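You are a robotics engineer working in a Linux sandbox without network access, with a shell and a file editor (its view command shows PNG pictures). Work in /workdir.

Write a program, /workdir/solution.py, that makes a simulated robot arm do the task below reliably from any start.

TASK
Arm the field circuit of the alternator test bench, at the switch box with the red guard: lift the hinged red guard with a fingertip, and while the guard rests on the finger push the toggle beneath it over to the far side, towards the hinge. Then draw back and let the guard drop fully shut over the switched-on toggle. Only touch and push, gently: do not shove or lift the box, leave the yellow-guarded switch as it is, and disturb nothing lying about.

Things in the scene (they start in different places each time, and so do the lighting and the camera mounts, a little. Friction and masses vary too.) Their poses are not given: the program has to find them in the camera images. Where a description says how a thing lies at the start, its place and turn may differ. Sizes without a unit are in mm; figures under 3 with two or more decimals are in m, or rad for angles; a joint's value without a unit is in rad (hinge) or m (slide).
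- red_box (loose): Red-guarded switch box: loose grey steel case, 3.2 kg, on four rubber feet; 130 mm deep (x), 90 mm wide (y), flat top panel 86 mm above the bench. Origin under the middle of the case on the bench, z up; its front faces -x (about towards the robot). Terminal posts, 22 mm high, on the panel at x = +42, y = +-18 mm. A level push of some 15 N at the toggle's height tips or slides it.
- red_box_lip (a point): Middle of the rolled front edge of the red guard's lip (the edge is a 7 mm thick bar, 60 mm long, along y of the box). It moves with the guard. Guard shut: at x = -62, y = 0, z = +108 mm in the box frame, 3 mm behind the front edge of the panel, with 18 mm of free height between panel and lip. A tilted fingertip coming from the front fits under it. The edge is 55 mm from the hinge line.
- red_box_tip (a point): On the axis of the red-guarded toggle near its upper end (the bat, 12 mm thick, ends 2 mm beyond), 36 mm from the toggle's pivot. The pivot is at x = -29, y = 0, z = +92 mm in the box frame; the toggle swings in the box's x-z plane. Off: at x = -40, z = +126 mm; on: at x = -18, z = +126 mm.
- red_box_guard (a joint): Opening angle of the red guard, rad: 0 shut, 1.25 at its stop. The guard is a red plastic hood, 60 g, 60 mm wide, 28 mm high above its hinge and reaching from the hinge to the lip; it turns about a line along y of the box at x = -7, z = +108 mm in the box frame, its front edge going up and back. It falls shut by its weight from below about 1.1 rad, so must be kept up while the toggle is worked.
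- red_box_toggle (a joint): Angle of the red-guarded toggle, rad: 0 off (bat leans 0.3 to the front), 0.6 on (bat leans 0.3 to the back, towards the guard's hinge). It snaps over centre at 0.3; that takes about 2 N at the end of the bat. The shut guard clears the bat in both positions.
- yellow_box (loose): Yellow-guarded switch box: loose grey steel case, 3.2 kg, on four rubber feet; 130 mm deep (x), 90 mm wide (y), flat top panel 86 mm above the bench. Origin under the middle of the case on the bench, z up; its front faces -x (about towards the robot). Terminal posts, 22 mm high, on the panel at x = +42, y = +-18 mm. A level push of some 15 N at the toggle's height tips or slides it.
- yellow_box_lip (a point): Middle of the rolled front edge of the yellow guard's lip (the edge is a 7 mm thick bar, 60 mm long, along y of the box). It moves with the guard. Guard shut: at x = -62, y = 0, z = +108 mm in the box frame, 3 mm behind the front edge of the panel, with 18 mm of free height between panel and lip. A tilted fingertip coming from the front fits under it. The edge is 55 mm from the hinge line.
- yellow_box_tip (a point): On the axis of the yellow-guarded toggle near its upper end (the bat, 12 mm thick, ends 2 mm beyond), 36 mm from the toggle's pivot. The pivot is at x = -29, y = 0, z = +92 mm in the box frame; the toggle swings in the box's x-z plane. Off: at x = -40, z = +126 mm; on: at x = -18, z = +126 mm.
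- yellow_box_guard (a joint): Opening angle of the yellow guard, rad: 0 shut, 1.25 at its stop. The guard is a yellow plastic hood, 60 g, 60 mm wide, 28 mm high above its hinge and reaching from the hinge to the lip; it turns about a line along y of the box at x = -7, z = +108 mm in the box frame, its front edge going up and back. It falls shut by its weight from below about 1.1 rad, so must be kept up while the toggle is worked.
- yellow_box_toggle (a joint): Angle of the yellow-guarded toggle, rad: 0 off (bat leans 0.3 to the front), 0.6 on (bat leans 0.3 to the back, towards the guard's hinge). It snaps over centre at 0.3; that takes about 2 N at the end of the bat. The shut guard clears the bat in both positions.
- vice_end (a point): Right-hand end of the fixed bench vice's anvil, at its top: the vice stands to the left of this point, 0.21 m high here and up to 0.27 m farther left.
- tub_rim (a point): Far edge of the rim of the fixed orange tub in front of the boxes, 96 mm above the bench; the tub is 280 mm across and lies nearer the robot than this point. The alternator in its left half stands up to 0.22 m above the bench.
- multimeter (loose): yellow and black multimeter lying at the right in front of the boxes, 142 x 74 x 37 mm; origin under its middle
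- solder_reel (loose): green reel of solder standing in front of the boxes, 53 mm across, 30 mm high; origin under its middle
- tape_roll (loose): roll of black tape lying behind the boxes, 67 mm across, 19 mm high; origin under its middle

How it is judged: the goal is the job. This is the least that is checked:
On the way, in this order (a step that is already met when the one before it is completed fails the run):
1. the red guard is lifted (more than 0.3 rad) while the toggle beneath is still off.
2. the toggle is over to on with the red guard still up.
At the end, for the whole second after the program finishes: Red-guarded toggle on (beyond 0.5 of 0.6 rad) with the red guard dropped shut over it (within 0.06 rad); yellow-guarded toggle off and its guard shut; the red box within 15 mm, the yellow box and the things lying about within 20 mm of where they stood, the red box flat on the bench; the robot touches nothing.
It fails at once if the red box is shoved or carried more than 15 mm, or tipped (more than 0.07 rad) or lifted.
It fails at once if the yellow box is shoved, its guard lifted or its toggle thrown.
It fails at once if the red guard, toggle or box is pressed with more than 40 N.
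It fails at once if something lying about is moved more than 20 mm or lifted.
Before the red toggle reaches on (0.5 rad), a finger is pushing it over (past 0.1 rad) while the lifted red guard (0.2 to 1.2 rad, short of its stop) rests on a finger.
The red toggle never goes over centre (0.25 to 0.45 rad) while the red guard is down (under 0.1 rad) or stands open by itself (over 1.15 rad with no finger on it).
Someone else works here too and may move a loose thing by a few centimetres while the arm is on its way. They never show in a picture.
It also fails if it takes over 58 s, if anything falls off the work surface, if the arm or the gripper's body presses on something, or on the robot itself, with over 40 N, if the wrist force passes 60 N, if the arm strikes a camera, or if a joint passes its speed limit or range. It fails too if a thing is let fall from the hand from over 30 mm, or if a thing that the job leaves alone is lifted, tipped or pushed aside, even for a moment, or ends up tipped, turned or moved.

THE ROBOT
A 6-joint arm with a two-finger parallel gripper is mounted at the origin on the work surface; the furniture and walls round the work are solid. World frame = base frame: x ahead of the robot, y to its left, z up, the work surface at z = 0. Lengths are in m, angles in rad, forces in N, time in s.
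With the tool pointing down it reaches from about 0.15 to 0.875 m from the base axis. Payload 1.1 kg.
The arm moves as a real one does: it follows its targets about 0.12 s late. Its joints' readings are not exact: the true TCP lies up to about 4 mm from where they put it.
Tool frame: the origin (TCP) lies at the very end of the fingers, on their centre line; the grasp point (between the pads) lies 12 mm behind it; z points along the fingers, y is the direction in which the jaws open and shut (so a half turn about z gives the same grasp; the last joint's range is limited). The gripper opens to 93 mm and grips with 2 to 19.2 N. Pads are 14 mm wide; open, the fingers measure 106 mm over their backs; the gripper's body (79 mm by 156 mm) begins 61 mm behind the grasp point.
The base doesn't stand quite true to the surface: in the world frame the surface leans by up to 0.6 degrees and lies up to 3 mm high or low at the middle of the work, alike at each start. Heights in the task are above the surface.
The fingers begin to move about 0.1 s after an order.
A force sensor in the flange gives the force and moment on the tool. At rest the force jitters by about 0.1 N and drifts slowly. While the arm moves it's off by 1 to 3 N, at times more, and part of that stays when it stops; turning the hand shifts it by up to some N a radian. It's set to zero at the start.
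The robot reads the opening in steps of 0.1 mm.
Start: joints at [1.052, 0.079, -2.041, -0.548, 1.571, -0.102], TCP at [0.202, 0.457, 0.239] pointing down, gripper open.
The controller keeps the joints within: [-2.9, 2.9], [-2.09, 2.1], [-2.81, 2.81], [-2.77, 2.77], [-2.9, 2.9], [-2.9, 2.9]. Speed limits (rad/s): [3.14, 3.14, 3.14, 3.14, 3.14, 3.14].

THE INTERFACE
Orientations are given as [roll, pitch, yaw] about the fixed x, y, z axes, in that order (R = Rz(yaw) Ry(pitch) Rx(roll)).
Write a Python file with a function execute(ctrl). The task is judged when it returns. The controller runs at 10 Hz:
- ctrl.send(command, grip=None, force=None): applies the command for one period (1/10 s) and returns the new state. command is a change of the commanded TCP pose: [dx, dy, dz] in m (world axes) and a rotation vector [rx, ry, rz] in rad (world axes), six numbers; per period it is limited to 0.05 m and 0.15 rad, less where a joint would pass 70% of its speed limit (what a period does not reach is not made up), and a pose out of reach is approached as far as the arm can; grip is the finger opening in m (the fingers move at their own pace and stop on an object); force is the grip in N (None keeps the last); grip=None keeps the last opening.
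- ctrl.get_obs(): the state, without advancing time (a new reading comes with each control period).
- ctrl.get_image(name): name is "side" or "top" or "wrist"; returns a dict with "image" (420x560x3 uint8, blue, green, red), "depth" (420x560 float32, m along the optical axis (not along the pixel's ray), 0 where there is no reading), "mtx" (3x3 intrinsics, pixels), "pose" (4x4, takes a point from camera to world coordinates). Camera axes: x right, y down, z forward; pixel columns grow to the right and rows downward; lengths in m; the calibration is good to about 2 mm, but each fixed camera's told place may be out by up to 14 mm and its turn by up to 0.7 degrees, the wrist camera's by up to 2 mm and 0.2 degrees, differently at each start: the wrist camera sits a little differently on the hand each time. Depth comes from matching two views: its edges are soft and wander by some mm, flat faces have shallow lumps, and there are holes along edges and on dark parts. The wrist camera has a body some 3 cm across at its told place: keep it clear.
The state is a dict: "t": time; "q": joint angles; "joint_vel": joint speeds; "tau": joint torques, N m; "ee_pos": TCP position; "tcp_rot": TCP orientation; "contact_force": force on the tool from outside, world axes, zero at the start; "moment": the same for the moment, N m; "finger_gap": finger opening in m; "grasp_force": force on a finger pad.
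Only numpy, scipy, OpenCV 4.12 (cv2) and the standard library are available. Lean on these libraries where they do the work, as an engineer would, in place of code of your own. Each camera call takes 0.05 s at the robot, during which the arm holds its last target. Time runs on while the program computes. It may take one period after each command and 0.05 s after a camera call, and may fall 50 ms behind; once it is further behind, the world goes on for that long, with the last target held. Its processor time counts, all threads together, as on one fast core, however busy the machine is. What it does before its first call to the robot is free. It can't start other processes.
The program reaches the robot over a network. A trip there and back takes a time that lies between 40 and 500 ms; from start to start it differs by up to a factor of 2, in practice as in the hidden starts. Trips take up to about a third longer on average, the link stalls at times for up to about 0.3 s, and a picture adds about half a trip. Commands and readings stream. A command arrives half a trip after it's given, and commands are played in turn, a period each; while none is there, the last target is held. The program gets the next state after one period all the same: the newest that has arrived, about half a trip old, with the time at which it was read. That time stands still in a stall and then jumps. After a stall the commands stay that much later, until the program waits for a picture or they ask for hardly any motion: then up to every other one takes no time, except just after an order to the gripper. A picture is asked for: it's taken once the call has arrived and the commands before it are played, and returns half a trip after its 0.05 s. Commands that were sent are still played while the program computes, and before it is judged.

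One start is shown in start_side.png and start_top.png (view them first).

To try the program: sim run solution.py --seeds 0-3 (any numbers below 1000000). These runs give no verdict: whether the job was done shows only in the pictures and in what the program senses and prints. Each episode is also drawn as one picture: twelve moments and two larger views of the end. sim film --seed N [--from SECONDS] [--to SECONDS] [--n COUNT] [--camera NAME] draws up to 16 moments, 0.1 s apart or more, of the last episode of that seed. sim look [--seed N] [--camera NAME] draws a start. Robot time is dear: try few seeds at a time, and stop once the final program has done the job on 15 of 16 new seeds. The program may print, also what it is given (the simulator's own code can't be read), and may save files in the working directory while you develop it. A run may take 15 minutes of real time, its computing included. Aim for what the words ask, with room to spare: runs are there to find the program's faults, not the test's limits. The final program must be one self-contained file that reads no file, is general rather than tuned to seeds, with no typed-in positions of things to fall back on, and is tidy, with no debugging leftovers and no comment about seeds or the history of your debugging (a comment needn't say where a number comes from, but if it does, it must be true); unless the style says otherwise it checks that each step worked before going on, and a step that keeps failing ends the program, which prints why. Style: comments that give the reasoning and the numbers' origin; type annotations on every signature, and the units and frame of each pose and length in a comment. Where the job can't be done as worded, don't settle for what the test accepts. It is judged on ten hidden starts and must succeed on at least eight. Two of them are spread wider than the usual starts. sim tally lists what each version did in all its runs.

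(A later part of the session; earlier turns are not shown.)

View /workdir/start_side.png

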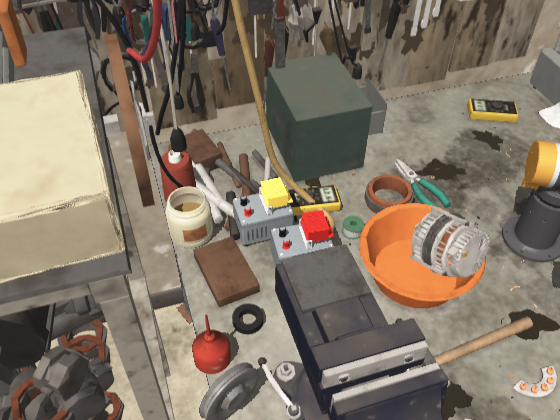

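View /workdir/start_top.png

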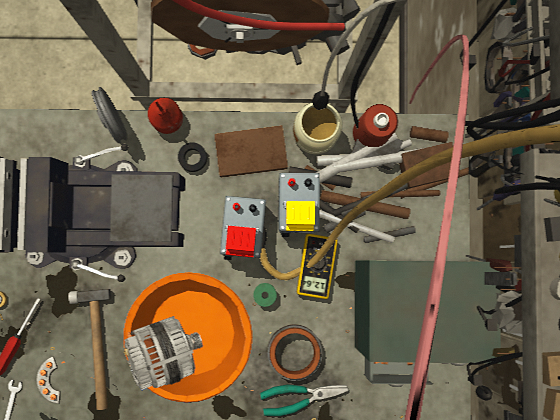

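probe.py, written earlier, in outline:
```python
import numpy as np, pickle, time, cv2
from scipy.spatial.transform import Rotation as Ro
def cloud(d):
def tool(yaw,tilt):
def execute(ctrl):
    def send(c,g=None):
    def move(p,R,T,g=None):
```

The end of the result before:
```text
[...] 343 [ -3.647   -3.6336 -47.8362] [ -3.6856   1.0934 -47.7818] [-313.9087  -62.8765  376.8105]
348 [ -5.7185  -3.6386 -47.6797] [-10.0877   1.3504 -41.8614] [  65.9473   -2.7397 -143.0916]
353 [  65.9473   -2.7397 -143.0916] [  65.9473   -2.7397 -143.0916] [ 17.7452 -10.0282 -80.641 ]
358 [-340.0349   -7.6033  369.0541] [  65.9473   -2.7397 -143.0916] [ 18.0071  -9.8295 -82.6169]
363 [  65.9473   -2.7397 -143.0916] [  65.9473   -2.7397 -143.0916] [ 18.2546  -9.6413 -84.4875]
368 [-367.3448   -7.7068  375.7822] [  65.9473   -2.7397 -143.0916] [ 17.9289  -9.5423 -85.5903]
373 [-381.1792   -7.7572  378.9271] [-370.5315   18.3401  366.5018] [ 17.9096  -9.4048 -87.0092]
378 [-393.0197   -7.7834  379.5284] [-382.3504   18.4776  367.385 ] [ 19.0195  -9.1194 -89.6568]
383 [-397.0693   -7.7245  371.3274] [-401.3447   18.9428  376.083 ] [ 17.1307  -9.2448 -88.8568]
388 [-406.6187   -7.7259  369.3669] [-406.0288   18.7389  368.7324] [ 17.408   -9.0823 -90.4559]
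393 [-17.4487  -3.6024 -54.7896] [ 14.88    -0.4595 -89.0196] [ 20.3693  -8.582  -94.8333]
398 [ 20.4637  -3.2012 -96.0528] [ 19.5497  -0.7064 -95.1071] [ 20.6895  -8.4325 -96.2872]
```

```bash
cd /workdir; cat > k2.py <<'E'
import cv2,numpy as np,pickle,glob,sys
from scipy.spatial.transform import Rotation as Ro
from probe import cloud
np.set_printoptions(precision=4,suppress=True,linewidth=160)
log,shots=pickle.load(open(sorted(glob.glob('p_*.pkl'))[0],'rb'))
def plot(a,b,col,ra,rb,s,step):
    H=np.full((int((rb[1]-rb[0])*s),int((ra[1]-ra[0])*s),3),255,np.uint8)
    for t in np.arange(np.ceil(ra[0]/step)*step,ra[1],step): cv2.line(H,(int((t-ra[0])*s),0),(int((t-ra[0])*s),9999),(200,200,200)); cv2.putText(H,'%d'%t,(int((t-ra[0])*s),12),0,.35,0)
    for t in np.arange(np.ceil(rb[0]/step)*step,rb[1],step): cv2.line(H,(0,int((rb[1]-t)*s)),(9999,int((rb[1]-t)*s)),(200,200,200)); cv2.putText(H,'%d'%t,(0,int((rb[1]-t)*s)),0,.35,0)
    c=((a-ra[0])*s).astype(int); r=((rb[1]-b)*s).astype(int); m=(r>=0)&(r<H.shape[0]-1)&(c>=0)&(c<H.shape[1]-1)
    for i in (0,1):
      for j in (0,1): H[r[m]+i,c[m]+j]=col[m]
    return H
if __name__=='__main__':
  A=[];B=[];C=[];Cc=[]
  for n,d,o in shots[1:]:
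    if n=='wrist': continue
    q=o['q'];r=np.array([np.cos(q[0]),np.sin(q[0]),0]);l=np.array([-r[1],r[0],0]);z=np.array([0,0,1.])
    v=lambda a:np.sin(a)*r+np.cos(a)*z
    J4=.2402*z+.3952*v(q[1])+.373*v(q[1]-q[2])+.0511*l
    a=q[1]-q[2]+q[3]; P=cloud(d); m=(P[...,2]>.11)&(d['depth']>0)&(P[...,1]<-.08)&(P[...,1]>-.33)&(P[...,0]<.55); p=P[m]; col=d['image'][m]
    A.append((p-J4)@np.c_[v(a),l,v(a-np.pi/2)]*1000); a=q[1]-q[2]
    B.append((p-J4)@np.c_[v(a),l,v(a-np.pi/2)]*1000)
    C.append((p-o['ee_pos'])@Ro.from_euler('xyz',o['tcp_rot']).as_matrix()*1000); Cc.append(col)
  A,B,C,Cc=map(np.vstack,(A,B,C,Cc))
  rows=[]
  for X,ra in((A,(-200,200)),(B,(-320,80))):
    m=(abs(X[:,2])<70)&(abs(X[:,1])<150)
    rows.append(np.hstack([plot(X[m,0],X[m,1],Cc[m],ra,(-130,90),2,20),plot(X[m,0],X[m,2],Cc[m],ra,(-110,110),2,20)]))
  m=(abs(C[:,0])<90)&(abs(C[:,1])<100)
  rows.append(np.hstack([plot(C[m,2],C[m,0],Cc[m],(-300,100),(-110,110),2,20),plot(C[m,2],C[m,1],Cc[m],(-300,100),(-110,110),2,20)]))
  cv2.imwrite('a.png',np.vstack(rows))
  n,d,o=[s for s in shots if s[0]=='wrist'][1]
  X=((cloud(d)-o['ee_pos'])@Ro.from_euler('xyz',o['tcp_rot']).as_matrix()*1000); m=(d['depth']>0)&(d['depth']<.2); X=X[m]; col=d['image'][m]
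  F=np.hstack([plot(X[:,2],X[:,0],col,(-110,10),(-50,50),7,10),plot(X[:,2],X[:,1],col,(-110,10),(-50,50),7,10)])
  n,d,o=[s for s in shots if s[0]=='wrist'][4]
  P=cloud(d); b,g,r=d['image'].astype(int).transpose(2,0,1); m=(r>150)&(g<.35*r)&(P[...,2]>.13)&(P[...,0]<.68)&(d['depth']>0)
  R=cv2.minAreaRect((P[m][:,:2]*1000).astype(np.float32));print(R); yaw=np.radians((R[2]+45)%90-45)
  X=((P*1000-[*R[0],0])@Ro.from_euler('z',yaw).as_matrix()); m=(d['depth']>0)&(abs(X[...,1])<25); m2=(d['depth']>0)&(X[...,2]>70)
  G=np.hstack([plot(X[m][:,0],X[m][:,2],d['image'][m],(-60,60),(50,150),7,10),plot(X[m2][:,0],X[m2][:,1],d['image'][m2],(-60,60),(-50,50),7,10)])
  cv2.imwrite('f.png',np.vstack([F,G]))
E
python k2.py
```

View /workdir/a.png

View /workdir/f.png

```text
((603.2159423828125, -260.7485046386719), (51.720314025878906, 60.58351516723633), 18.53089141845703)
```

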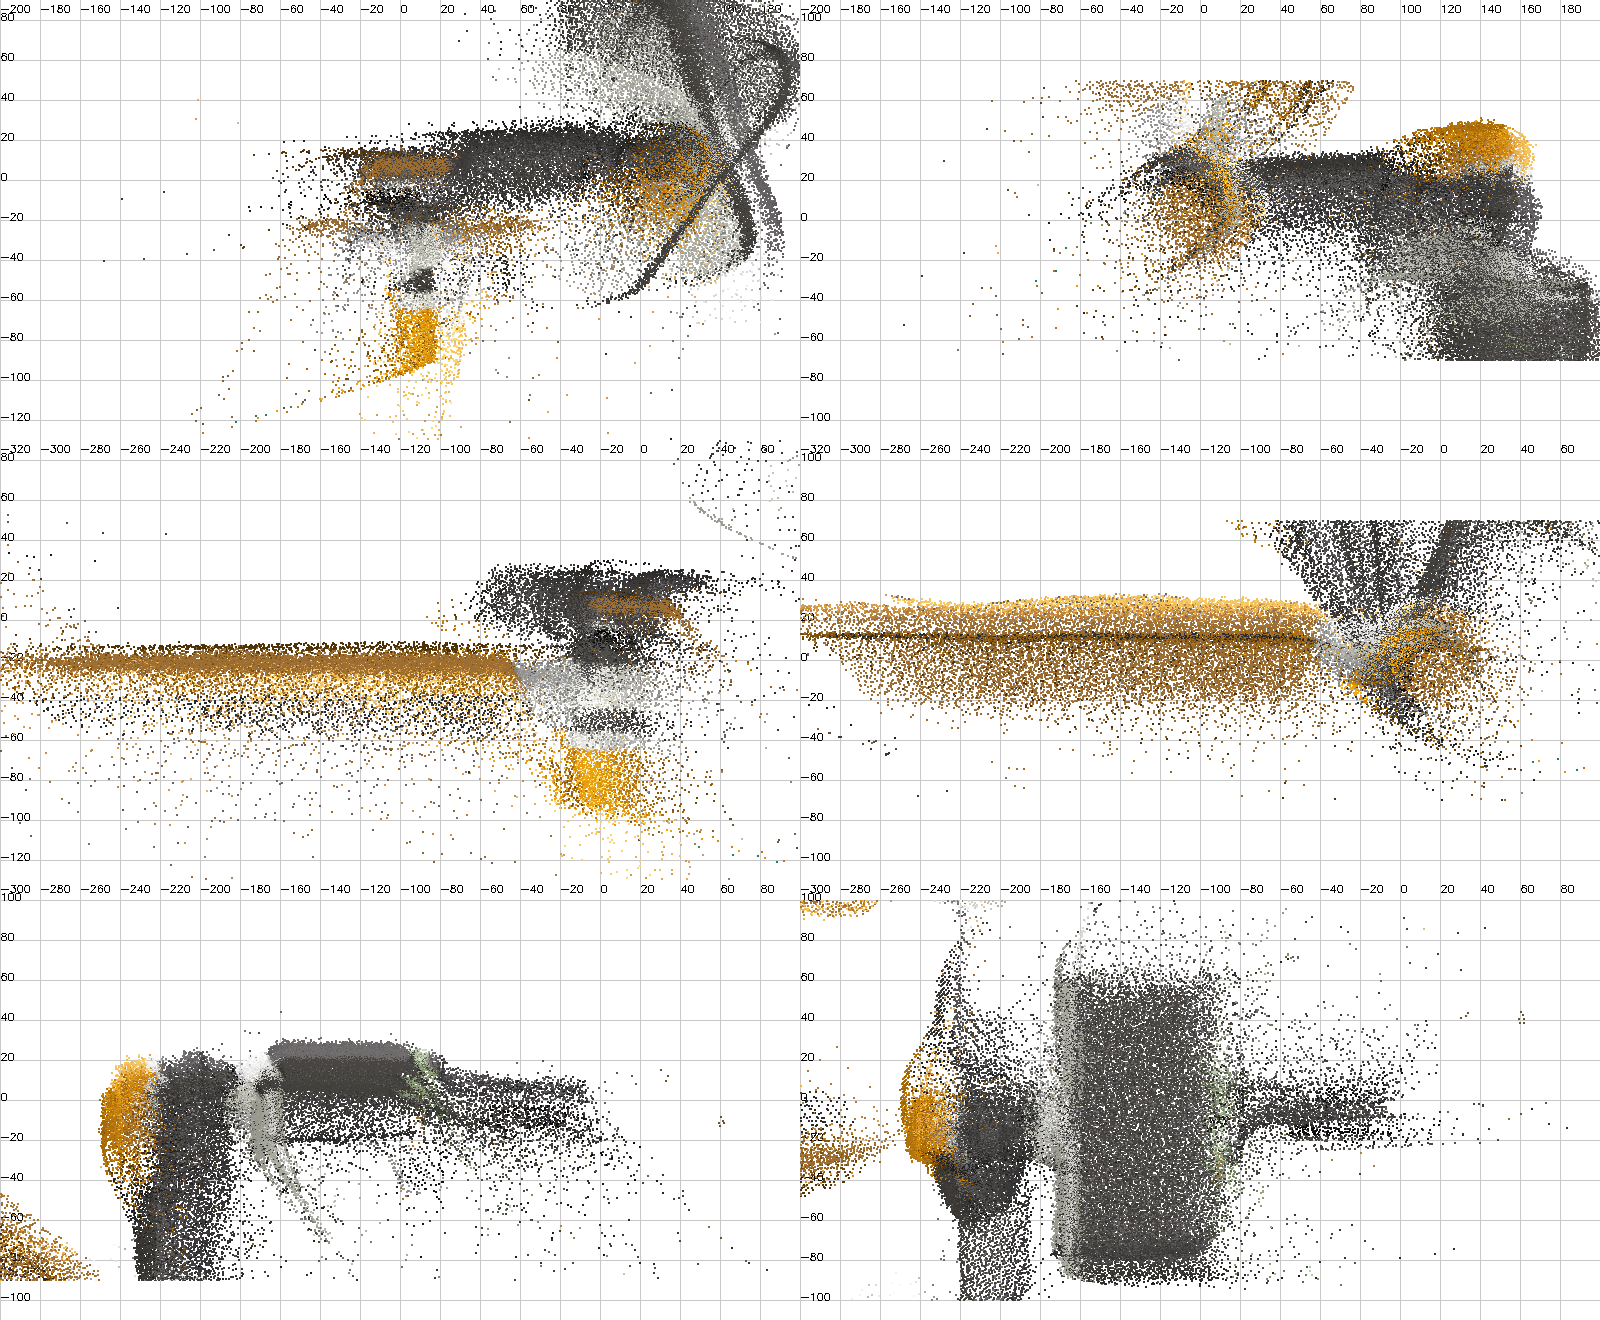

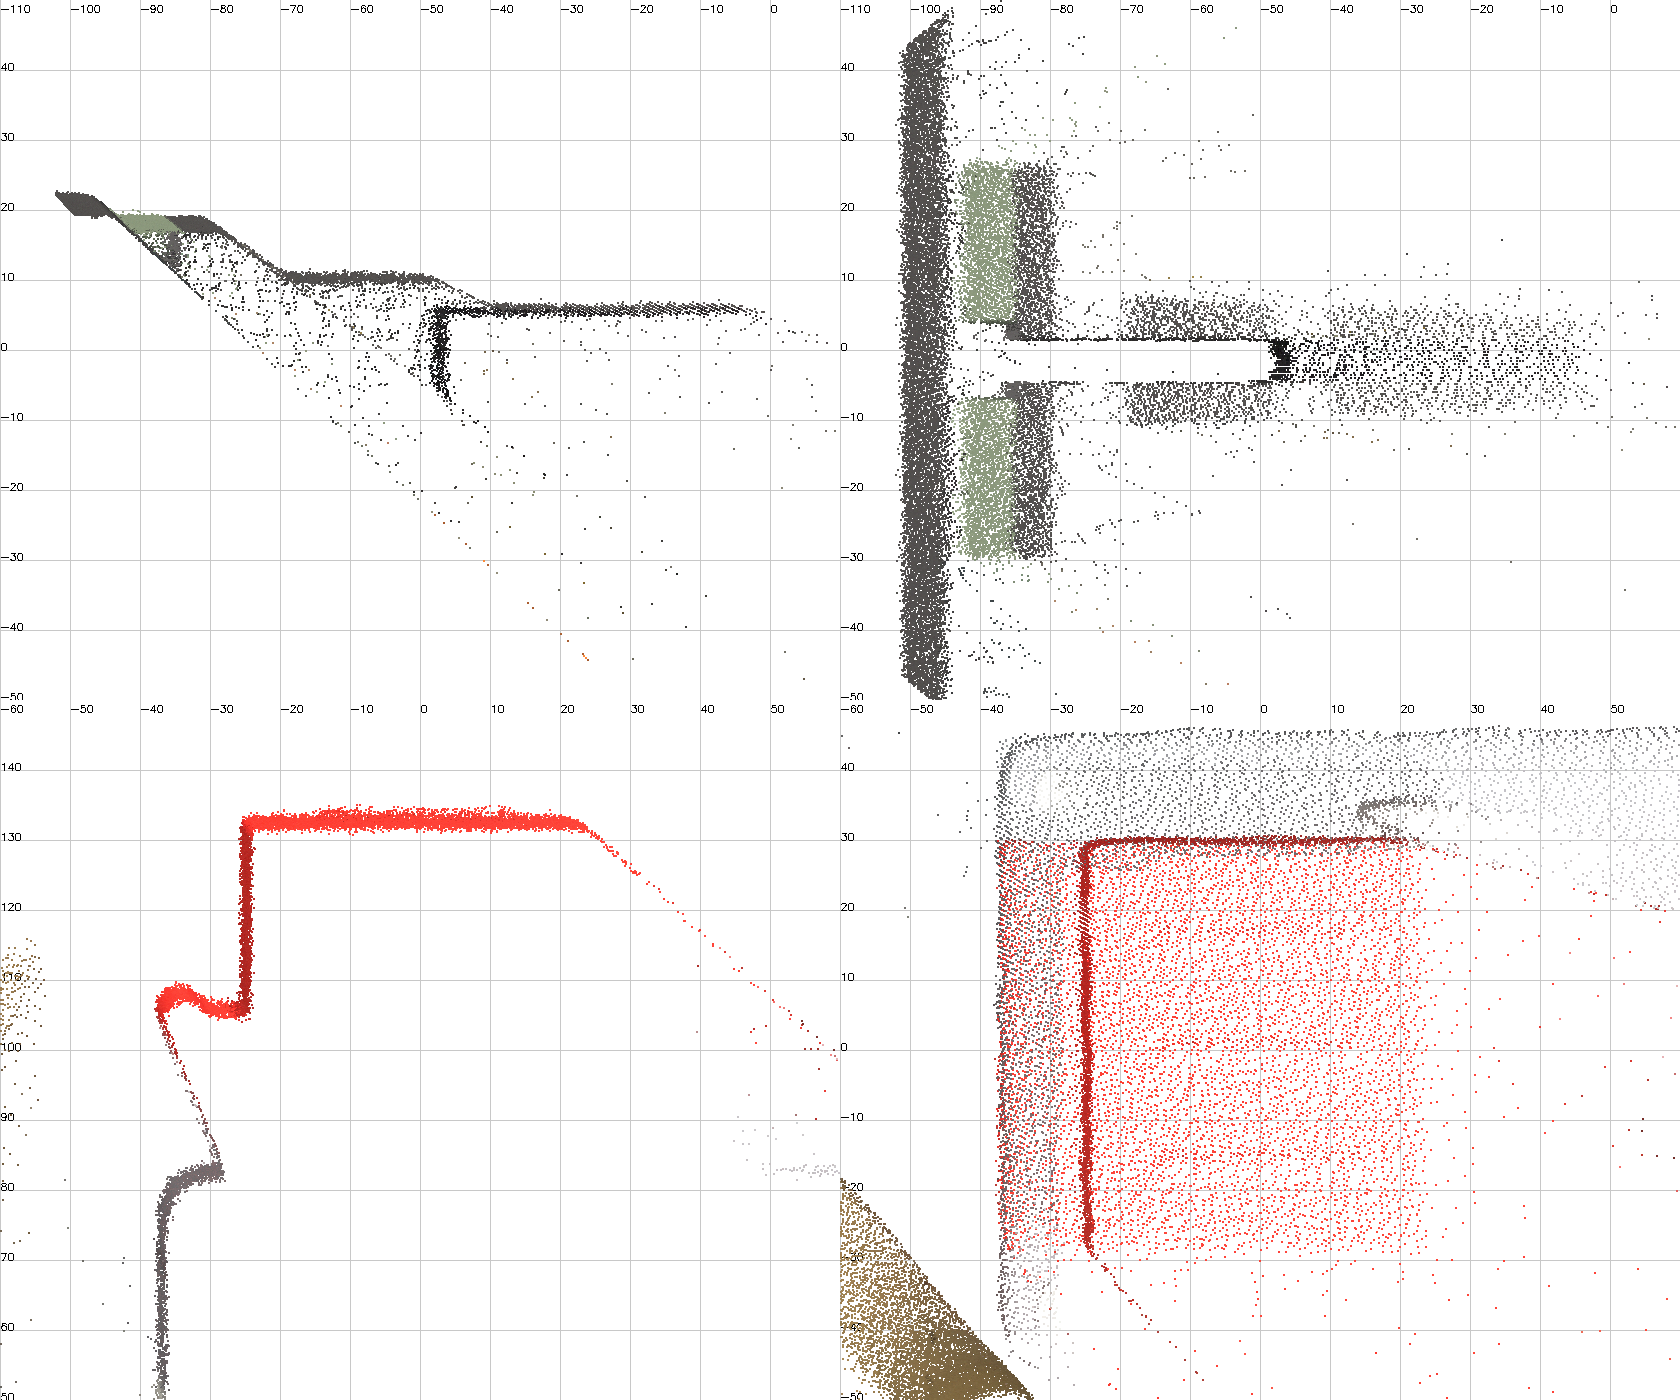

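```bash
cd /workdir; cat > solution.py <<'E'
"""Arm the red-guarded switch: lift the guard on a fingertip, throw the toggle, let the guard down.

The shut fingers are used as one tilted wedge.  Its end slips under the guard's lip and lifts it.
Moving on level, the wedge's upper front edge pushes the toggle over while the lip rides up its
upper face.  The same way back sets the guard down.

Units are m, rad, N and s.  Frames:
  world  the robot's base frame
  box    origin under the middle of the red box, z up, front facing -x
  guard  origin on the hinge line, axes as the box frame while the guard is shut
  tool   origin at the TCP, z along the fingers, y along the jaws' travel, camera on the +x side
A pose is a 4x4 matrix that takes points from the thing's own frame to the frame stated.
"""
from dataclasses import dataclass
from typing import Any, Sequence

import cv2
import numpy as np
from scipy.optimize import least_squares
from scipy.spatial.transform import Rotation

Array = np.ndarray

# ---- The switch box (m, box frame), from the task's description ----
PANEL_EDGE = np.array([-0.065, 0.0, 0.086])     # middle of the panel's front edge
BOX_HALF_SIZE = np.array([0.065, 0.045])        # half the footprint
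HINGE = np.array([-0.007, 0.0, 0.108])
PIVOT = np.array([-0.029, 0.0, 0.092])          # of the toggle
BAT_RADIUS = 0.006
LIP_REACH = 0.055                               # hinge line to the axis of the lip's bar
LIP_RADIUS = 0.0035
GUARD_HALF_WIDTH = 0.030
GUARD_TOP = 0.136
# Opposite corners (m, guard frame) of the hood and of the plate that joins it to the lip's bar.
# Width and height are from the description, the rest was measured with the wrist camera.
HOOD = (np.array([-0.046, -0.030, -0.001]), np.array([0.002, 0.030, 0.028]))
PLATE = (np.array([-0.055, -0.030, -0.001]), np.array([-0.046, 0.030, 0.001]))

# ---- The hand (m, tool frame) ----
FINGER_FACE = 0.007         # x of the fingers' upper face: half the pads' 14 mm
FINGER_HALF_WIDTH = 0.0065  # half the shut fingers' width: (106 - 93 mm) / 2
PAD_HEEL = -0.0473          # z of the pads' rear face, measured with the wrist camera
# Opposite corners of the gripper's body: section from the description, length from depth pictures.
BODY = (np.array([-0.040, -0.078, -0.180]), np.array([0.040, 0.078, -0.073]))
CAMERA_RADIUS = 0.020       # covers a body some 3 cm across

# ---- The arm (m), link lengths fitted to its joint and TCP readings ----
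SHOULDER_HEIGHT, UPPER_ARM, FOREARM = 0.2402, 0.3952, 0.3730
WRIST_OFFSET, WRIST_LINK, WRIST_TO_TCP = 0.0511, 0.1480, 0.2013
FOLD_LIMIT = 2.67           # rad, for joints 3 and 4: 0.1 short of the tighter of their limits

# ---- The stroke ----
ENTRY_GAP = 0.003           # m left to the lip and to the panel going in; vision errs by about 1 mm
LIFT_ANGLE = 0.47           # rad, guard angle before the toggle is touched; the task asks over 0.3
PUSH_HEIGHT = 0.119         # m, box frame: high on the bat for a light push, below its rounded end
# Leans of the bat (rad from upright; -0.3 is off, +0.3 on) at which the push pauses.
LEAN_LOADED = -0.17         # off its stop but short of centre: the spring pushes back
LEAN_THROWN = 0.17          # 4.5 mm past centre, yet 3.5 mm short of forcing the far stop
STANDOFF = 0.030            # m back along the fingers from the entry: the last look is taken here
HOVER = 0.060               # m above the standoff: the fingers pass well over a guard that has moved

# ---- Motion and checks ----
PERIOD = 0.1                # s
TRAVEL_HEIGHT = 0.40        # m, world: the tallest thing on the way, the vice, measures 0.32
TRAVEL_SPEED, APPROACH_SPEED, TOUCH_SPEED = 0.30, 0.08, 0.014   # m/s, mean over a move
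TURN_SPEED = 0.7            # rad/s, mean over a move
TRAVEL_FORCE = 20.0         # N; turning the hand alone shifts the reading by up to about 10
TOUCH_FORCE = 8.0           # N; the toggle needs about 3 at the push height, the box slides at 15
SPRING_FORCE = 0.8          # N, least change that counts as the toggle's spring; jitter is 0.1
SHUT_ANGLE = 0.05           # rad, a guard below this is shut
WANTED_CLEARANCE = 0.025    # m between the robot and anything it is not meant to touch
LEAST_CLEARANCE = 0.005     # m, below which the approach is refused
ATTEMPTS = 3
LAST_ATTEMPT_AT = 40.0      # s; a later attempt would not end within the 58 s allowed


class StepFailed(Exception):
    """A step did not have the effect it should."""


# ======================================== geometry ========================================

def make_pose(position: Sequence[float] | Array, rotation: Rotation) -> Array:
    """Pose from a position (m) and a rotation, both in the same parent frame."""
    pose = np.eye(4)
    pose[:3, :3], pose[:3, 3] = rotation.as_matrix(), position
    return pose


def shifted(pose: Array, offset: Sequence[float] | Array) -> Array:
    """The pose moved by an offset (m) in its parent frame."""
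    return make_pose(pose[:3, 3] + offset, Rotation.from_matrix(pose[:3, :3]))


def to_parent(pose: Array, points: Array) -> Array:
    """Points (m) from the pose's own frame to its parent frame."""
    return points @ pose[:3, :3].T + pose[:3, 3]


def to_local(pose: Array, points: Array) -> Array:
    """Points (m) from the pose's parent frame to its own frame."""
    return (points - pose[:3, 3]) @ pose[:3, :3]


def cuboid_distance(points: Array, corners: tuple[Array, Array]) -> Array:
    """Signed distance (m) of points from an axis-aligned cuboid given in the same frame."""
    beyond = np.maximum(corners[0] - points, points - corners[1])
    return np.linalg.norm(np.maximum(beyond, 0), axis=-1) + np.minimum(beyond.max(axis=-1), 0)


def segment_distance(points: Array, start: Array, end: Array) -> Array:
    """Distance (m) of points from a line segment given in the same frame."""
    along = end - start
    share = np.clip((points - start) @ along / (along @ along), 0, 1)
    return np.linalg.norm(points - start - share[:, None] * along, axis=1)


def hand_rotation(tilt: float, skew: float = 0.0) -> Rotation:
    """Tool pointing along +x and `tilt` (rad) below level, with the camera on top.

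    `skew` (rad) swings it within the plane of the fingers' upper face, which so stays parallel
    to the lip's bar.
    """
    return Rotation.from_euler("YX", [tilt - np.pi / 2, np.pi + skew])


# ======================================== perception ========================================

@dataclass
class View:
    """One colour and depth picture."""
    camera: Array       # camera pose, world frame
    mtx: Array          # intrinsics, pixels
    depth: Array        # m along the optical axis, 0 without a reading
    points: Array       # m, world frame, one per pixel
    smooth: Array       # pixels with a reading that are not on a depth edge
    red: Array          # pixels as red as the guard
    grey: Array         # pixels as colourless as the case


def make_view(shot: dict[str, Array], correction: Array) -> View:
    """Unproject a picture; `correction` (m, world frame) is added to the camera's told place."""
    depth, mtx, camera = shot["depth"], shot["mtx"], shifted(shot["pose"], correction)
    rows, cols = np.indices(depth.shape)
    rays = np.dstack([(cols - mtx[0, 2]) / mtx[0, 0], (rows - mtx[1, 2]) / mtx[1, 1],
                      np.ones(depth.shape)])
    filled = cv2.medianBlur(depth, 3)
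    step = cv2.morphologyEx(filled, cv2.MORPH_GRADIENT, np.ones((3, 3), np.uint8))
    # Ratios of the channels hold under any brightness; the tub's orange has green at 0.45 of red.
    blue, green, red = cv2.split(shot["image"].astype(np.float32))
    return View(camera, mtx, depth, to_parent(camera, rays * depth[..., None]),
                smooth=(depth > 0) & (step < 0.03 * depth),
                red=(red > 70) & (np.maximum(green, blue) < 0.36 * red),
                grey=np.abs(red - blue) < 0.25 * green)


def find_hood_top(view: View) -> Array:
    """Points (m, world frame) on top of the red guard.

    Other red things stand about, so take the red patch at the guard's height that has most grey
    panel round it.  The height bands allow for a fixed camera's 14 mm error.
    """
    height = view.points[..., 2]
    patches = view.red & view.smooth & (np.abs(height - GUARD_TOP) < 0.022)
    count, labels, stats, _ = cv2.connectedComponentsWithStats(
        cv2.morphologyEx(patches.astype(np.uint8), cv2.MORPH_CLOSE, np.ones((3, 3), np.uint8)))
    grey = view.points[view.grey & view.smooth & (np.abs(height - PANEL_EDGE[2]) < 0.03)]
    best, best_score = None, 0.0
    for label in np.flatnonzero(stats[1:count, cv2.CC_STAT_AREA] > 60) + 1:
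        pixels = (labels == label) & patches
        patch = view.points[pixels]
        patch = patch[patch[:, 2] > np.percentile(patch[:, 2], 80) - 0.008]
        pixel_area = (np.median(view.depth[pixels]) / view.mtx[0, 0]) ** 2    # m^2
        offset = grey - np.median(patch, axis=0)
        panel = ((np.linalg.norm(offset[:, :2], axis=1) < 0.09)
                 & (np.abs(offset[:, 2] + GUARD_TOP - PANEL_EDGE[2]) < 0.012))
        score = len(patch) * panel.sum() * pixel_area ** 2
        if score > best_score:
            best, best_score = patch, score
    if best is None:
        raise StepFailed("no red guard on a grey panel is in view")
    return best


def guard_distance(points: Array) -> Array:
    """Signed distance (m) of points (guard frame) from the guard's surface."""
    radial = np.hypot(points[:, 0] + LIP_REACH, points[:, 2]) - LIP_RADIUS
    bar = np.maximum(radial, np.abs(points[:, 1]) - GUARD_HALF_WIDTH)
    return np.minimum.reduce([cuboid_distance(points, HOOD), cuboid_distance(points, PLATE), bar])


def guard_pose(box: Array, angle: float = 0.0) -> Array:
    """The guard's pose (world frame) at an opening angle (rad), from the box's (world frame)."""
    return box @ make_pose(HINGE, Rotation.from_euler("y", angle))


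def guard_parts() -> list[Array]:
    """Vertices (m, guard frame) of the convex parts that make up the guard."""
    cuboids = [np.array(np.meshgrid(*np.transpose(part))).reshape(3, -1).T for part in (HOOD, PLATE)]
    bar = [(LIP_RADIUS * np.cos(turn) - LIP_REACH, side, LIP_RADIUS * np.sin(turn))
           for turn in np.linspace(0, 2 * np.pi, 12, endpoint=False)
           for side in (-GUARD_HALF_WIDTH, GUARD_HALF_WIDTH)]
    return cuboids + [np.array(bar)]


GUARD_PARTS = guard_parts()


def outline_distance(view: View, guard: Array, pixels: Array) -> Array:
    """Signed distance (m, at the guard's range) of pixels from its outline at a pose (world)."""
    distances = []
    for part in GUARD_PARTS:
        corners = to_local(view.camera, to_parent(guard, part)) @ view.mtx.T
        corners = corners[:, :2] / corners[:, 2:]
        hull = corners[cv2.convexHull(corners.astype(np.float32), returnPoints=False)[:, 0]]
        edges = np.roll(hull, -1, axis=0) - hull
        normals = edges[:, ::-1] * [1, -1] / np.linalg.norm(edges, axis=1, keepdims=True)
        distances.append((pixels @ normals.T - np.sum(hull * normals, axis=1)).max(axis=1))
    return np.min(distances, axis=0) * to_local(view.camera, guard[:3, 3])[2] / view.mtx[0, 0]


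def thinned(rows: Array, count: int) -> Array:
    """About `count` evenly spread rows, which keeps the fits quick."""
    return rows[::max(1, len(rows) // count)]


def locate_box(view: View) -> Array:
    """The red box's pose (world frame), from a wrist view of its shut guard.

    Depth fixes the height and the front wall.  The colour outline, which is sharper than a depth
    edge, fixes the sides.
    """
    top = find_hood_top(view)
    centre = np.median(top, axis=0)
    near = view.red & (np.linalg.norm(view.points - centre, axis=2) < 0.06)
    surface = thinned(view.points[near & view.smooth], 600)

    # Outline pixels, without those where something nearer (a hose, the fingers) hides the guard.
    kernel = np.ones((7, 7), np.uint8)
    around = cv2.dilate(near.astype(np.uint8), kernel) > 0
    border = view.red & around & (cv2.erode(view.red.astype(np.uint8), kernel[:3, :3]) == 0)
    nearest = to_local(view.camera, surface)[:, 2].min()
    in_front = ~view.red & (view.depth > 0) & (view.depth < nearest - 0.005)
    outline = thinned(np.argwhere(border & (cv2.dilate(in_front.astype(np.uint8), kernel) == 0)), 300)

    def box_at(params: Array) -> Array:
        """Box pose (world frame) from x, y, z (m) and yaw (rad)."""
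        return make_pose(params[:3], Rotation.from_euler("z", params[3]))

    def misfit(params: Array) -> Array:
        """Distances (mm) of the surface points and outline pixels from the modelled guard."""
        guard = guard_pose(box_at(params))
        return 1000 * np.r_[guard_distance(to_local(guard, surface)),
                            outline_distance(view, guard, outline[:, ::-1])]

    # The top's rectangle gives the yaw up to a quarter turn: try the two that face the robot.
    middle, _, degrees = cv2.minAreaRect(top[:, :2].astype(np.float32))
    top_middle = HINGE + [(HOOD[0][0] + HOOD[1][0]) / 2, 0, HOOD[1][2]]     # m, box frame
    fits = []
    for yaw in np.radians([degrees % 90, degrees % 90 - 90]):
        origin = np.r_[middle, centre[2]] - Rotation.from_euler("z", yaw).apply(top_middle)
        fits.append(least_squares(misfit, np.r_[origin, yaw], loss="cauchy", f_scale=1.0,
                                  x_scale=[1e-3, 1e-3, 1e-3, 0.03], ftol=1e-4, max_nfev=20))
    fit = min(fits, key=lambda result: result.cost)
    if np.mean(np.abs(fit.fun) < 2.0) < 0.7:
        raise StepFailed("the red patch in view does not have the shape of a shut guard")
    return box_at(fit.x)


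def measure_guard_angle(view: View, box: Array) -> float:
    """The opening angle (rad) that best fits the red points, given the box's pose (world frame)."""
    points = view.points[view.red & view.smooth]
    points = thinned(points[np.linalg.norm(to_local(box, points) - HINGE, axis=1) < 0.07], 500)
    if len(points) < 100:
        raise StepFailed("the red guard is not in view")
    angles = np.arange(-0.05, 1.3, 0.01)
    costs = [np.minimum(np.abs(guard_distance(to_local(guard_pose(box, angle), points))), 0.004).mean()
             for angle in angles]
    return float(angles[np.argmin(costs)])


def camera_correction(view: View, tool: Array) -> Array:
    """What to add (m, tool frame) to the wrist camera's told place, given the tool's pose (world).

    The told place may be 2 mm out, most of the room under the lip.  The shut fingers are in view
    and their shape is known: their upper face gives x, the slot behind the pads y, the pads' rear
    face z.
    """
    points = to_local(tool, view.points[view.smooth & (view.depth < 0.17)])
    x, y, z = points.T
    face = (np.abs(x - FINGER_FACE) < 0.004) & (np.abs(y) < 0.008) & (z > -0.035) & (z < -0.008)
    shanks = (x > 0.007) & (np.abs(y) < 0.015) & (z > -0.068) & (z < -0.053)
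    heel = (np.abs(x) < 0.003) & (np.abs(y) < 0.004) & (np.abs(z - PAD_HEEL) < 0.005)
    if min(face.sum(), shanks.sum(), heel.sum()) < 30:
        raise StepFailed("the shut fingers are not where the wrist camera should see them")
    return np.array([FINGER_FACE - np.median(x[face]),
                     -np.mean(np.percentile(y[shanks], [25, 75])),
                     PAD_HEEL - np.median(z[heel])])


def obstacle_points(view: View) -> Array:
    """Points (m, world frame) on a 6 mm grid, of all in a wrist view that the robot could reach."""
    # The hand itself is within 0.16 m of the camera, and no part of it comes below 0.07 m.
    points = view.points[view.smooth & (view.depth > 0.17) & (view.points[..., 2] > 0.05)][::2]
    return np.unique(np.round(points / 0.006).astype(np.int32), axis=0) * 0.006


# ======================================== planning ========================================

@dataclass
class Stroke:
    """Tool poses (world frame) for working the switch."""
    hover: Array
    standoff: Array
    entry: Array
    lift: list[Array]
    loaded: Array
    thrown: Array


def plan_stroke(box: Array, tilt: float, skew: float) -> Stroke:
    """The stroke for a box pose (world frame) and the hand's tilt and skew (rad)."""
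    rotation = hand_rotation(tilt, skew)
    # Unit vectors, box frame: out of the fingers' upper face, and down that face towards the tip.
    normal, _, along = hand_rotation(tilt).as_matrix().T

    def edge_at(point: Array) -> Array:
        """Tool pose (world) with the middle of the upper front edge at a point (m, box frame)."""
        return box @ make_pose(point - FINGER_FACE * normal, rotation)

    def lip_at(angle: float) -> Array:
        """The axis of the lip's bar (m, box frame) at a guard angle (rad)."""
        return HINGE + LIP_REACH * np.array([-np.cos(angle), 0, np.sin(angle)])

    def bat_at(lean: float) -> Array:
        """The bat's front (m, box frame) at the push height, for a lean (rad)."""
        rise = PUSH_HEIGHT - PIVOT[2]
        return PIVOT + [rise * np.tan(lean) - BAT_RADIUS / np.cos(lean), 0, rise]

    # Reach as far past the lip as the panel's edge lets the leading corner.
    reach = (PANEL_EDGE - lip_at(0)) @ along - ENTRY_GAP - FINGER_HALF_WIDTH * abs(np.sin(skew))
    entry = edge_at(lip_at(0) + reach * along - (LIP_RADIUS + ENTRY_GAP) * normal)
    # The lip is carried along its arc on one spot of the finger.  Sliding the wedge further in
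    # while the guard is low could lock by friction and push the box instead.
    lift = [edge_at(lip_at(angle) + (reach - ENTRY_GAP / 2) * along - LIP_RADIUS * normal)
            for angle in np.linspace(0.04, LIFT_ANGLE, 6)]
    standoff = shifted(entry, -STANDOFF * entry[:3, 2])
    return Stroke(shifted(standoff, [0, 0, HOVER]), standoff, entry, lift,
                  edge_at(bat_at(LEAN_LOADED)), edge_at(bat_at(LEAN_THROWN)))


def clearance(tool: Array, camera: Array, obstacles: Array) -> float:
    """Least distance (m) of hand and arm from obstacle points; -1 if the pose is out of range.

    The tool's pose and the points are in the world frame, the camera's place (m) in the tool frame.
    Joints 2, 3 and 4 are parallel, so the links lie in one upright plane.  With the hand tilted,
    joint 4 hangs about as low as the fingers, a quarter of a metre behind them.
    """
    up, finger = np.array([0.0, 0.0, 1.0]), tool[:3, 2]
    wrist = tool[:3, 3] - WRIST_TO_TCP * finger
    heading = np.arctan2(wrist[1], wrist[0]) - np.arcsin(WRIST_OFFSET / np.hypot(*wrist[:2]))
    outward = np.array([np.cos(heading), np.sin(heading), 0])
    left = np.cross(up, outward)
    link = np.cross(finger, left)
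    link /= np.linalg.norm(link)
    joint4 = wrist - WRIST_LINK * link
    span = joint4 - SHOULDER_HEIGHT * up - WRIST_OFFSET * left
    length = np.linalg.norm(span)
    bend = (FOREARM ** 2 + length ** 2 - UPPER_ARM ** 2) / (2 * FOREARM * length)
    if abs(bend) >= 1:
        return -1.0
    forearm = Rotation.from_rotvec(np.arccos(bend) * left).apply(span / length)
    upper_arm = (span - FOREARM * forearm) / UPPER_ARM
    if min(upper_arm @ forearm, forearm @ link) < np.cos(FOLD_LIMIT):
        return -1.0
    # Capsules (ends and radius, m) round the housings as measured in depth pictures of the arm.
    capsules = [(wrist + 0.025 * finger, wrist - 0.025 * finger, 0.032),
                (wrist, joint4, 0.028),
                (joint4 - 0.005 * left, joint4 - 0.075 * left, 0.034),
                (joint4 - 0.040 * left - 0.04 * forearm, joint4 - 0.040 * left - FOREARM * forearm, 0.040)]
    local = to_local(tool, obstacles)
    distances = [segment_distance(obstacles, start, end) - radius for start, end, radius in capsules]
    distances += [cuboid_distance(local, BODY), np.linalg.norm(local - camera, axis=1) - CAMERA_RADIUS]
    return float(np.min(distances, initial=1.0))


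def choose_attitude(box: Array, camera: Array, obstacles: Array) -> tuple[float, float]:
    """The hand's tilt and skew (rad) that keep it clear; frames as for `clearance`, box in world.

    A flat, square wedge has the surest hold on the lip, so steepness and skew have a cost, and
    so has each millimetre of clearance short of what is wanted.
    """
    def awkwardness(attitude: tuple[int, int]) -> float:
        """Cost of a tilt and a skew (degrees), in mm of clearance."""
        return 0.4 * abs(attitude[0] - 48) + 0.5 * abs(attitude[1])

    attitudes = [(tilt, skew) for tilt in range(44, 65, 4) for skew in range(-25, 26, 5)]
    best, best_cost = None, np.inf
    for attitude in sorted(attitudes, key=awkwardness):
        if awkwardness(attitude) >= best_cost:
            break
        stroke = plan_stroke(box, *np.radians(attitude))
        cost = 0.0
        for pose in (stroke.entry, stroke.thrown, stroke.standoff, stroke.hover):
            room = clearance(pose, camera, obstacles)
            cost = max(cost, awkwardness(attitude) + 1000 * max(WANTED_CLEARANCE - room, 0))
            if room < LEAST_CLEARANCE or cost >= best_cost:
                break
        else:
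            best, best_cost = attitude, cost
    if best is None:
        raise StepFailed("no attitude of the hand reaches the guard clear of the things round it")
    return float(np.radians(best[0])), float(np.radians(best[1]))


# ======================================== motion ========================================

class Arm:
    """Streams smooth moves to the controller and watches the wrist force."""

    def __init__(self, ctrl: Any) -> None:
        self.ctrl = ctrl
        self.state = ctrl.get_obs()
        self.target = self.pose()       # where the TCP has been sent, world frame
        self.rest_force = np.zeros(3)   # N, world frame: the sensor's reading without contact

    def pose(self) -> Array:
        """The tool's pose (world frame) in the newest reading."""
        return make_pose(self.state["ee_pos"], Rotation.from_euler("xyz", self.state["tcp_rot"]))

    def step(self, pose: Array, force_limit: float) -> None:
        """Send the tool to a nearby pose (world frame) for one period, with the fingers shut."""
        turn = Rotation.from_matrix(pose[:3, :3] @ self.target[:3, :3].T).as_rotvec()
        self.state = self.ctrl.send(np.r_[pose[:3, 3] - self.target[:3, 3], turn], grip=0.0)
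        self.target = pose
        force = np.linalg.norm(self.state["contact_force"] - self.rest_force)
        if force > force_limit:
            raise StepFailed(f"the hand met {force:.1f} N where it should be nearly free")

    def move(self, path: Sequence[Array], speed: float, force_limit: float) -> None:
        """Pass through poses (world frame) at a mean speed (m/s), easing in and out."""
        positions = np.array([pose[:3, 3] for pose in (self.target, *path)])
        covered = np.r_[0, np.cumsum(np.linalg.norm(np.diff(positions, axis=0), axis=1))]
        start = Rotation.from_matrix(self.target[:3, :3])
        turn = (Rotation.from_matrix(path[-1][:3, :3]) * start.inv()).as_rotvec()
        duration = max(covered[-1] / speed, np.linalg.norm(turn) / TURN_SPEED, 3 * PERIOD)
        for phase in np.linspace(0, 1, int(np.ceil(duration / PERIOD)) + 1)[1:]:
            share = phase ** 2 * (3 - 2 * phase)
            position = [np.interp(share * covered[-1], covered, axis) for axis in positions.T]
            self.step(make_pose(position, Rotation.from_rotvec(share * turn) * start), force_limit)

    def settle(self, force_limit: float) -> Array:
        """Hold until the readings show the arm at rest on its target; return the force (N, world).

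        Readings lag the commands by a varying time, so this goes by what they show, not by the
        clock.  In a stall the same reading comes again; only new ones count.
        """
        readings = [self.state]
        for _ in range(30):
            self.step(self.target, force_limit)
            if self.state["t"] > readings[-1]["t"]:
                readings = readings[-2:] + [self.state]
            places = np.array([reading["ee_pos"] for reading in readings])
            if (len(readings) == 3 and np.ptp(places, axis=0).max() < 0.0003
                    and np.linalg.norm(places[-1] - self.target[:3, 3]) < 0.003):
                return np.mean([reading["contact_force"] for reading in readings], axis=0)
        raise StepFailed("the arm did not come to rest where it was sent")

    def go(self, path: Sequence[Array], speed: float, force_limit: float) -> Array:
        """`move`, then `settle`; returns the force (N, world frame) at rest."""
        self.move(path, speed, force_limit)
        return self.settle(force_limit)

    def zero(self) -> None:
        """At rest in free air: take the readings as the true place and as no force."""
        self.target = self.pose()
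        self.rest_force = self.state["contact_force"]


# ======================================== the job ========================================

class Job:
    """The steps of the task, and what has been learnt about the scene."""

    def __init__(self, ctrl: Any) -> None:
        self.ctrl = ctrl
        self.arm = Arm(ctrl)
        self.correction = np.zeros(3)       # m, tool frame: added to the wrist camera's told place
        self.camera = np.zeros(3)           # m, tool frame: the wrist camera's place
        self.obstacles = np.empty((0, 3))   # m, world frame
        self.box = np.eye(4)                # the red box's pose, world frame

    def look(self) -> View:
        """A wrist view; the arm must be at rest."""
        return make_view(self.ctrl.get_image("wrist"), self.arm.pose()[:3, :3] @ self.correction)

    def update_scene(self) -> float:
        """Find the box afresh and note the obstacles; return how far (m) the guard's ends moved."""
        view = self.look()
        before, self.box = self.box, locate_box(view)
        points = np.vstack([self.obstacles, obstacle_points(view)])
        on_box = np.all(np.abs(to_local(self.box, points)[:, :2]) < BOX_HALF_SIZE + 0.01, axis=1)
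        # The hand and arm stay on the robot's side of the box, and within 0.4 m of it.
        offset = to_local(self.box, points)
        in_reach = (offset[:, 0] < 0.05) & (offset[:, 0] > -0.45) & (np.abs(offset[:, 1]) < 0.25)
        self.obstacles = np.unique(points[~on_box & in_reach], axis=0)
        moved = to_parent(guard_pose(self.box), GUARD_PARTS[-1]) - to_parent(guard_pose(before), GUARD_PARTS[-1])
        return float(np.linalg.norm(moved, axis=1).max())

    def survey(self) -> None:
        """Look down on the ground the arm will hang over, then on the box.

        The fixed cameras are too coarse for clearances, so the top one only says where to look.
        """
        guard = np.median(find_hood_top(make_view(self.ctrl.get_image("top"), np.zeros(3))), axis=0)
        heading = np.arctan2(guard[1], guard[0])
        facing = Rotation.from_euler("z", heading)

        def viewpoint(short: float, tilt: float) -> Array:
            """Tool pose (world) at travel height, `short` (m) of the guard, tilted (rad)."""
            place = np.r_[guard[:2], TRAVEL_HEIGHT] - facing.apply([short, 0, 0])
            return make_pose(place, facing * hand_rotation(tilt))

        start = self.arm.target
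        self.arm.move([shifted(start, [0, 0, TRAVEL_HEIGHT - start[2, 3]])], TRAVEL_SPEED, TRAVEL_FORCE)
        self.arm.go([viewpoint(0.24, np.pi / 2)], TRAVEL_SPEED, TRAVEL_FORCE)
        self.arm.zero()
        view = self.look()
        self.correction = camera_correction(view, self.arm.pose())
        self.camera = to_local(self.arm.pose(), view.camera[:3, 3])
        self.obstacles = obstacle_points(view)
        self.arm.go([shifted(viewpoint(0.15, 1.2), [0, 0, -0.07])], TRAVEL_SPEED / 2, TRAVEL_FORCE)
        self.arm.zero()
        self.update_scene()

    def approach(self) -> Stroke:
        """Come down to the standoff in stages, starting over whenever the box has been moved."""
        for _ in range(ATTEMPTS + 1):
            attitude = choose_attitude(self.box, self.camera, self.obstacles)
            hover = plan_stroke(self.box, *attitude).hover
            # Turn and cross at height, then descend: the clearances hold for a descent.
            above = shifted(hover, [0, 0, max(self.arm.target[2, 3] - hover[2, 3], 0.001)])
            self.arm.move([above], TRAVEL_SPEED / 2, TRAVEL_FORCE)
            self.arm.go([hover], 2 * APPROACH_SPEED, TRAVEL_FORCE)
            self.arm.zero()
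            if self.update_scene() > 0.008:
                continue
            self.arm.go([plan_stroke(self.box, *attitude).standoff], APPROACH_SPEED, TOUCH_FORCE)
            self.arm.zero()
            if self.update_scene() < 0.004:
                return plan_stroke(self.box, *attitude)
            self.arm.go([hover], APPROACH_SPEED, TRAVEL_FORCE)
        raise StepFailed("the red box is somewhere else at each look")

    def work_switch(self, stroke: Stroke) -> None:
        """Lift the guard, throw the toggle and come back to the standoff, whatever happens."""
        way_back = [stroke.standoff]
        try:
            self.arm.go([stroke.standoff, stroke.entry], 1.5 * TOUCH_SPEED, TOUCH_FORCE)
            way_back.insert(0, stroke.entry)
            free = self.arm.go(stroke.lift, TOUCH_SPEED, TOUCH_FORCE)
            way_back = stroke.lift[::-1] + way_back
            angle = measure_guard_angle(self.look(), self.box)
            if abs(angle - LIFT_ANGLE) > 0.13:
                raise StepFailed(f"the guard stands at {angle:.2f} rad, not on the fingertip")
            loaded = self.arm.go([stroke.loaded], TOUCH_SPEED, TOUCH_FORCE)
            self.arm.go([stroke.thrown], 0.7 * TOUCH_SPEED, TOUCH_FORCE)
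            # The toggle is hidden by the guard, so feel for it: where its spring pushed back on
            # the way in, it is gone on the way out only if it has stayed over.
            released = self.arm.go([stroke.loaded], TOUCH_SPEED, TOUCH_FORCE)
            forward = self.box[:3, 0]
            if min((free - loaded) @ forward, (released - loaded) @ forward) < SPRING_FORCE:
                raise StepFailed("the toggle was not felt to go over")
        finally:
            self.arm.go(way_back, 2 * TOUCH_SPEED, TRAVEL_FORCE)

    def run(self) -> None:
        """The whole job."""
        self.survey()
        stroke = self.approach()
        self.work_switch(stroke)
        self.arm.go([stroke.hover], APPROACH_SPEED, TRAVEL_FORCE)
        angle = measure_guard_angle(self.look(), self.box)
        if angle > SHUT_ANGLE:
            raise StepFailed(f"the guard stayed open at {angle:.2f} rad")


def execute(ctrl: Any) -> None:
    """Do the job and print how it ended."""
    try:
        Job(ctrl).run()
        print("Done: the toggle is on and the guard is shut.")
    except StepFailed as failure:
        print(f"Stopped: {failure}.")
E
cat > t1.py <<'E'
import pickle,glob,time,numpy as np,solution as S
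from scipy.spatial.transform import Rotation as Ro
np.set_printoptions(precision=2,suppress=True,linewidth=160)
log,shots=pickle.load(open(sorted(glob.glob('p_*.pkl'))[0],'rb'))
for n,d,o in shots:
    t=time.process_time(); v=S.make_view(d,np.zeros(3))
    if n=='top': print('top',np.median(S.find_hood_top(v),0)*1000)
    if n=='wrist':
        T=S.make_pose(o['ee_pos'],Ro.from_euler('xyz',o['tcp_rot']))
        try:
            print('corr',S.camera_correction(v,T)*1000)
            B=S.locate_box(v); print(S.to_parent(B,np.array([-.062,0,.108]))*1000,np.degrees(np.arctan2(B[1,0],B[0,0])),S.measure_guard_angle(v,B),len(S.obstacle_points(v)),time.process_time()-t)
        except S.StepFailed as e: print(e)
print(S.hand_rotation(.8,.2).as_matrix())
E
OMP_NUM_THREADS=1 python t1.py
```

```text
top [ 595.56 -243.54  128.57]
corr [ 1.1   1.35 -0.03]
no red guard on a grey panel is in view
corr [ 1.14  1.5  -0.14]
[ 570.9  -271.27  104.33] 18.934758440355463 6.938893903907228e-18 5663 0.4306539340000004
top [ 594.37 -243.01  128.22]
corr [ 1.11  1.41 -0.09]
[ 570.94 -270.84  104.46] 18.786155284001868 6.938893903907228e-18 4281 0.3069274350000004
top [ 595.31 -244.79  127.11]
corr [ 1.18  1.41 -0.18]
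[ 571.18 -270.86  104.52] 18.723381460462544 6.938893903907228e-18 3021 0.27444107699999964
top [ 595.59 -244.57  127.7 ]
corr [ 1.15  1.43 -0.18]
[ 571.29 -270.85  104.67] 18.6218754841906 6.938893903907228e-18 2212 0.19402247100000025
top [ 596.09 -243.38  127.79]
corr [ 1.17  1.53 -0.39]
[ 571.24 -270.83  104.7 ] 18.651841465559052 6.938893903907228e-18 2222 0.2811874379999999
top [ 595.65 -243.36  127.48]
top [ 595.42 -245.13  127.17]
[[ 0.72  0.14  0.68]
 [ 0.   -0.98  0.2 ]
 [ 0.7  -0.14 -0.7 ]]
```

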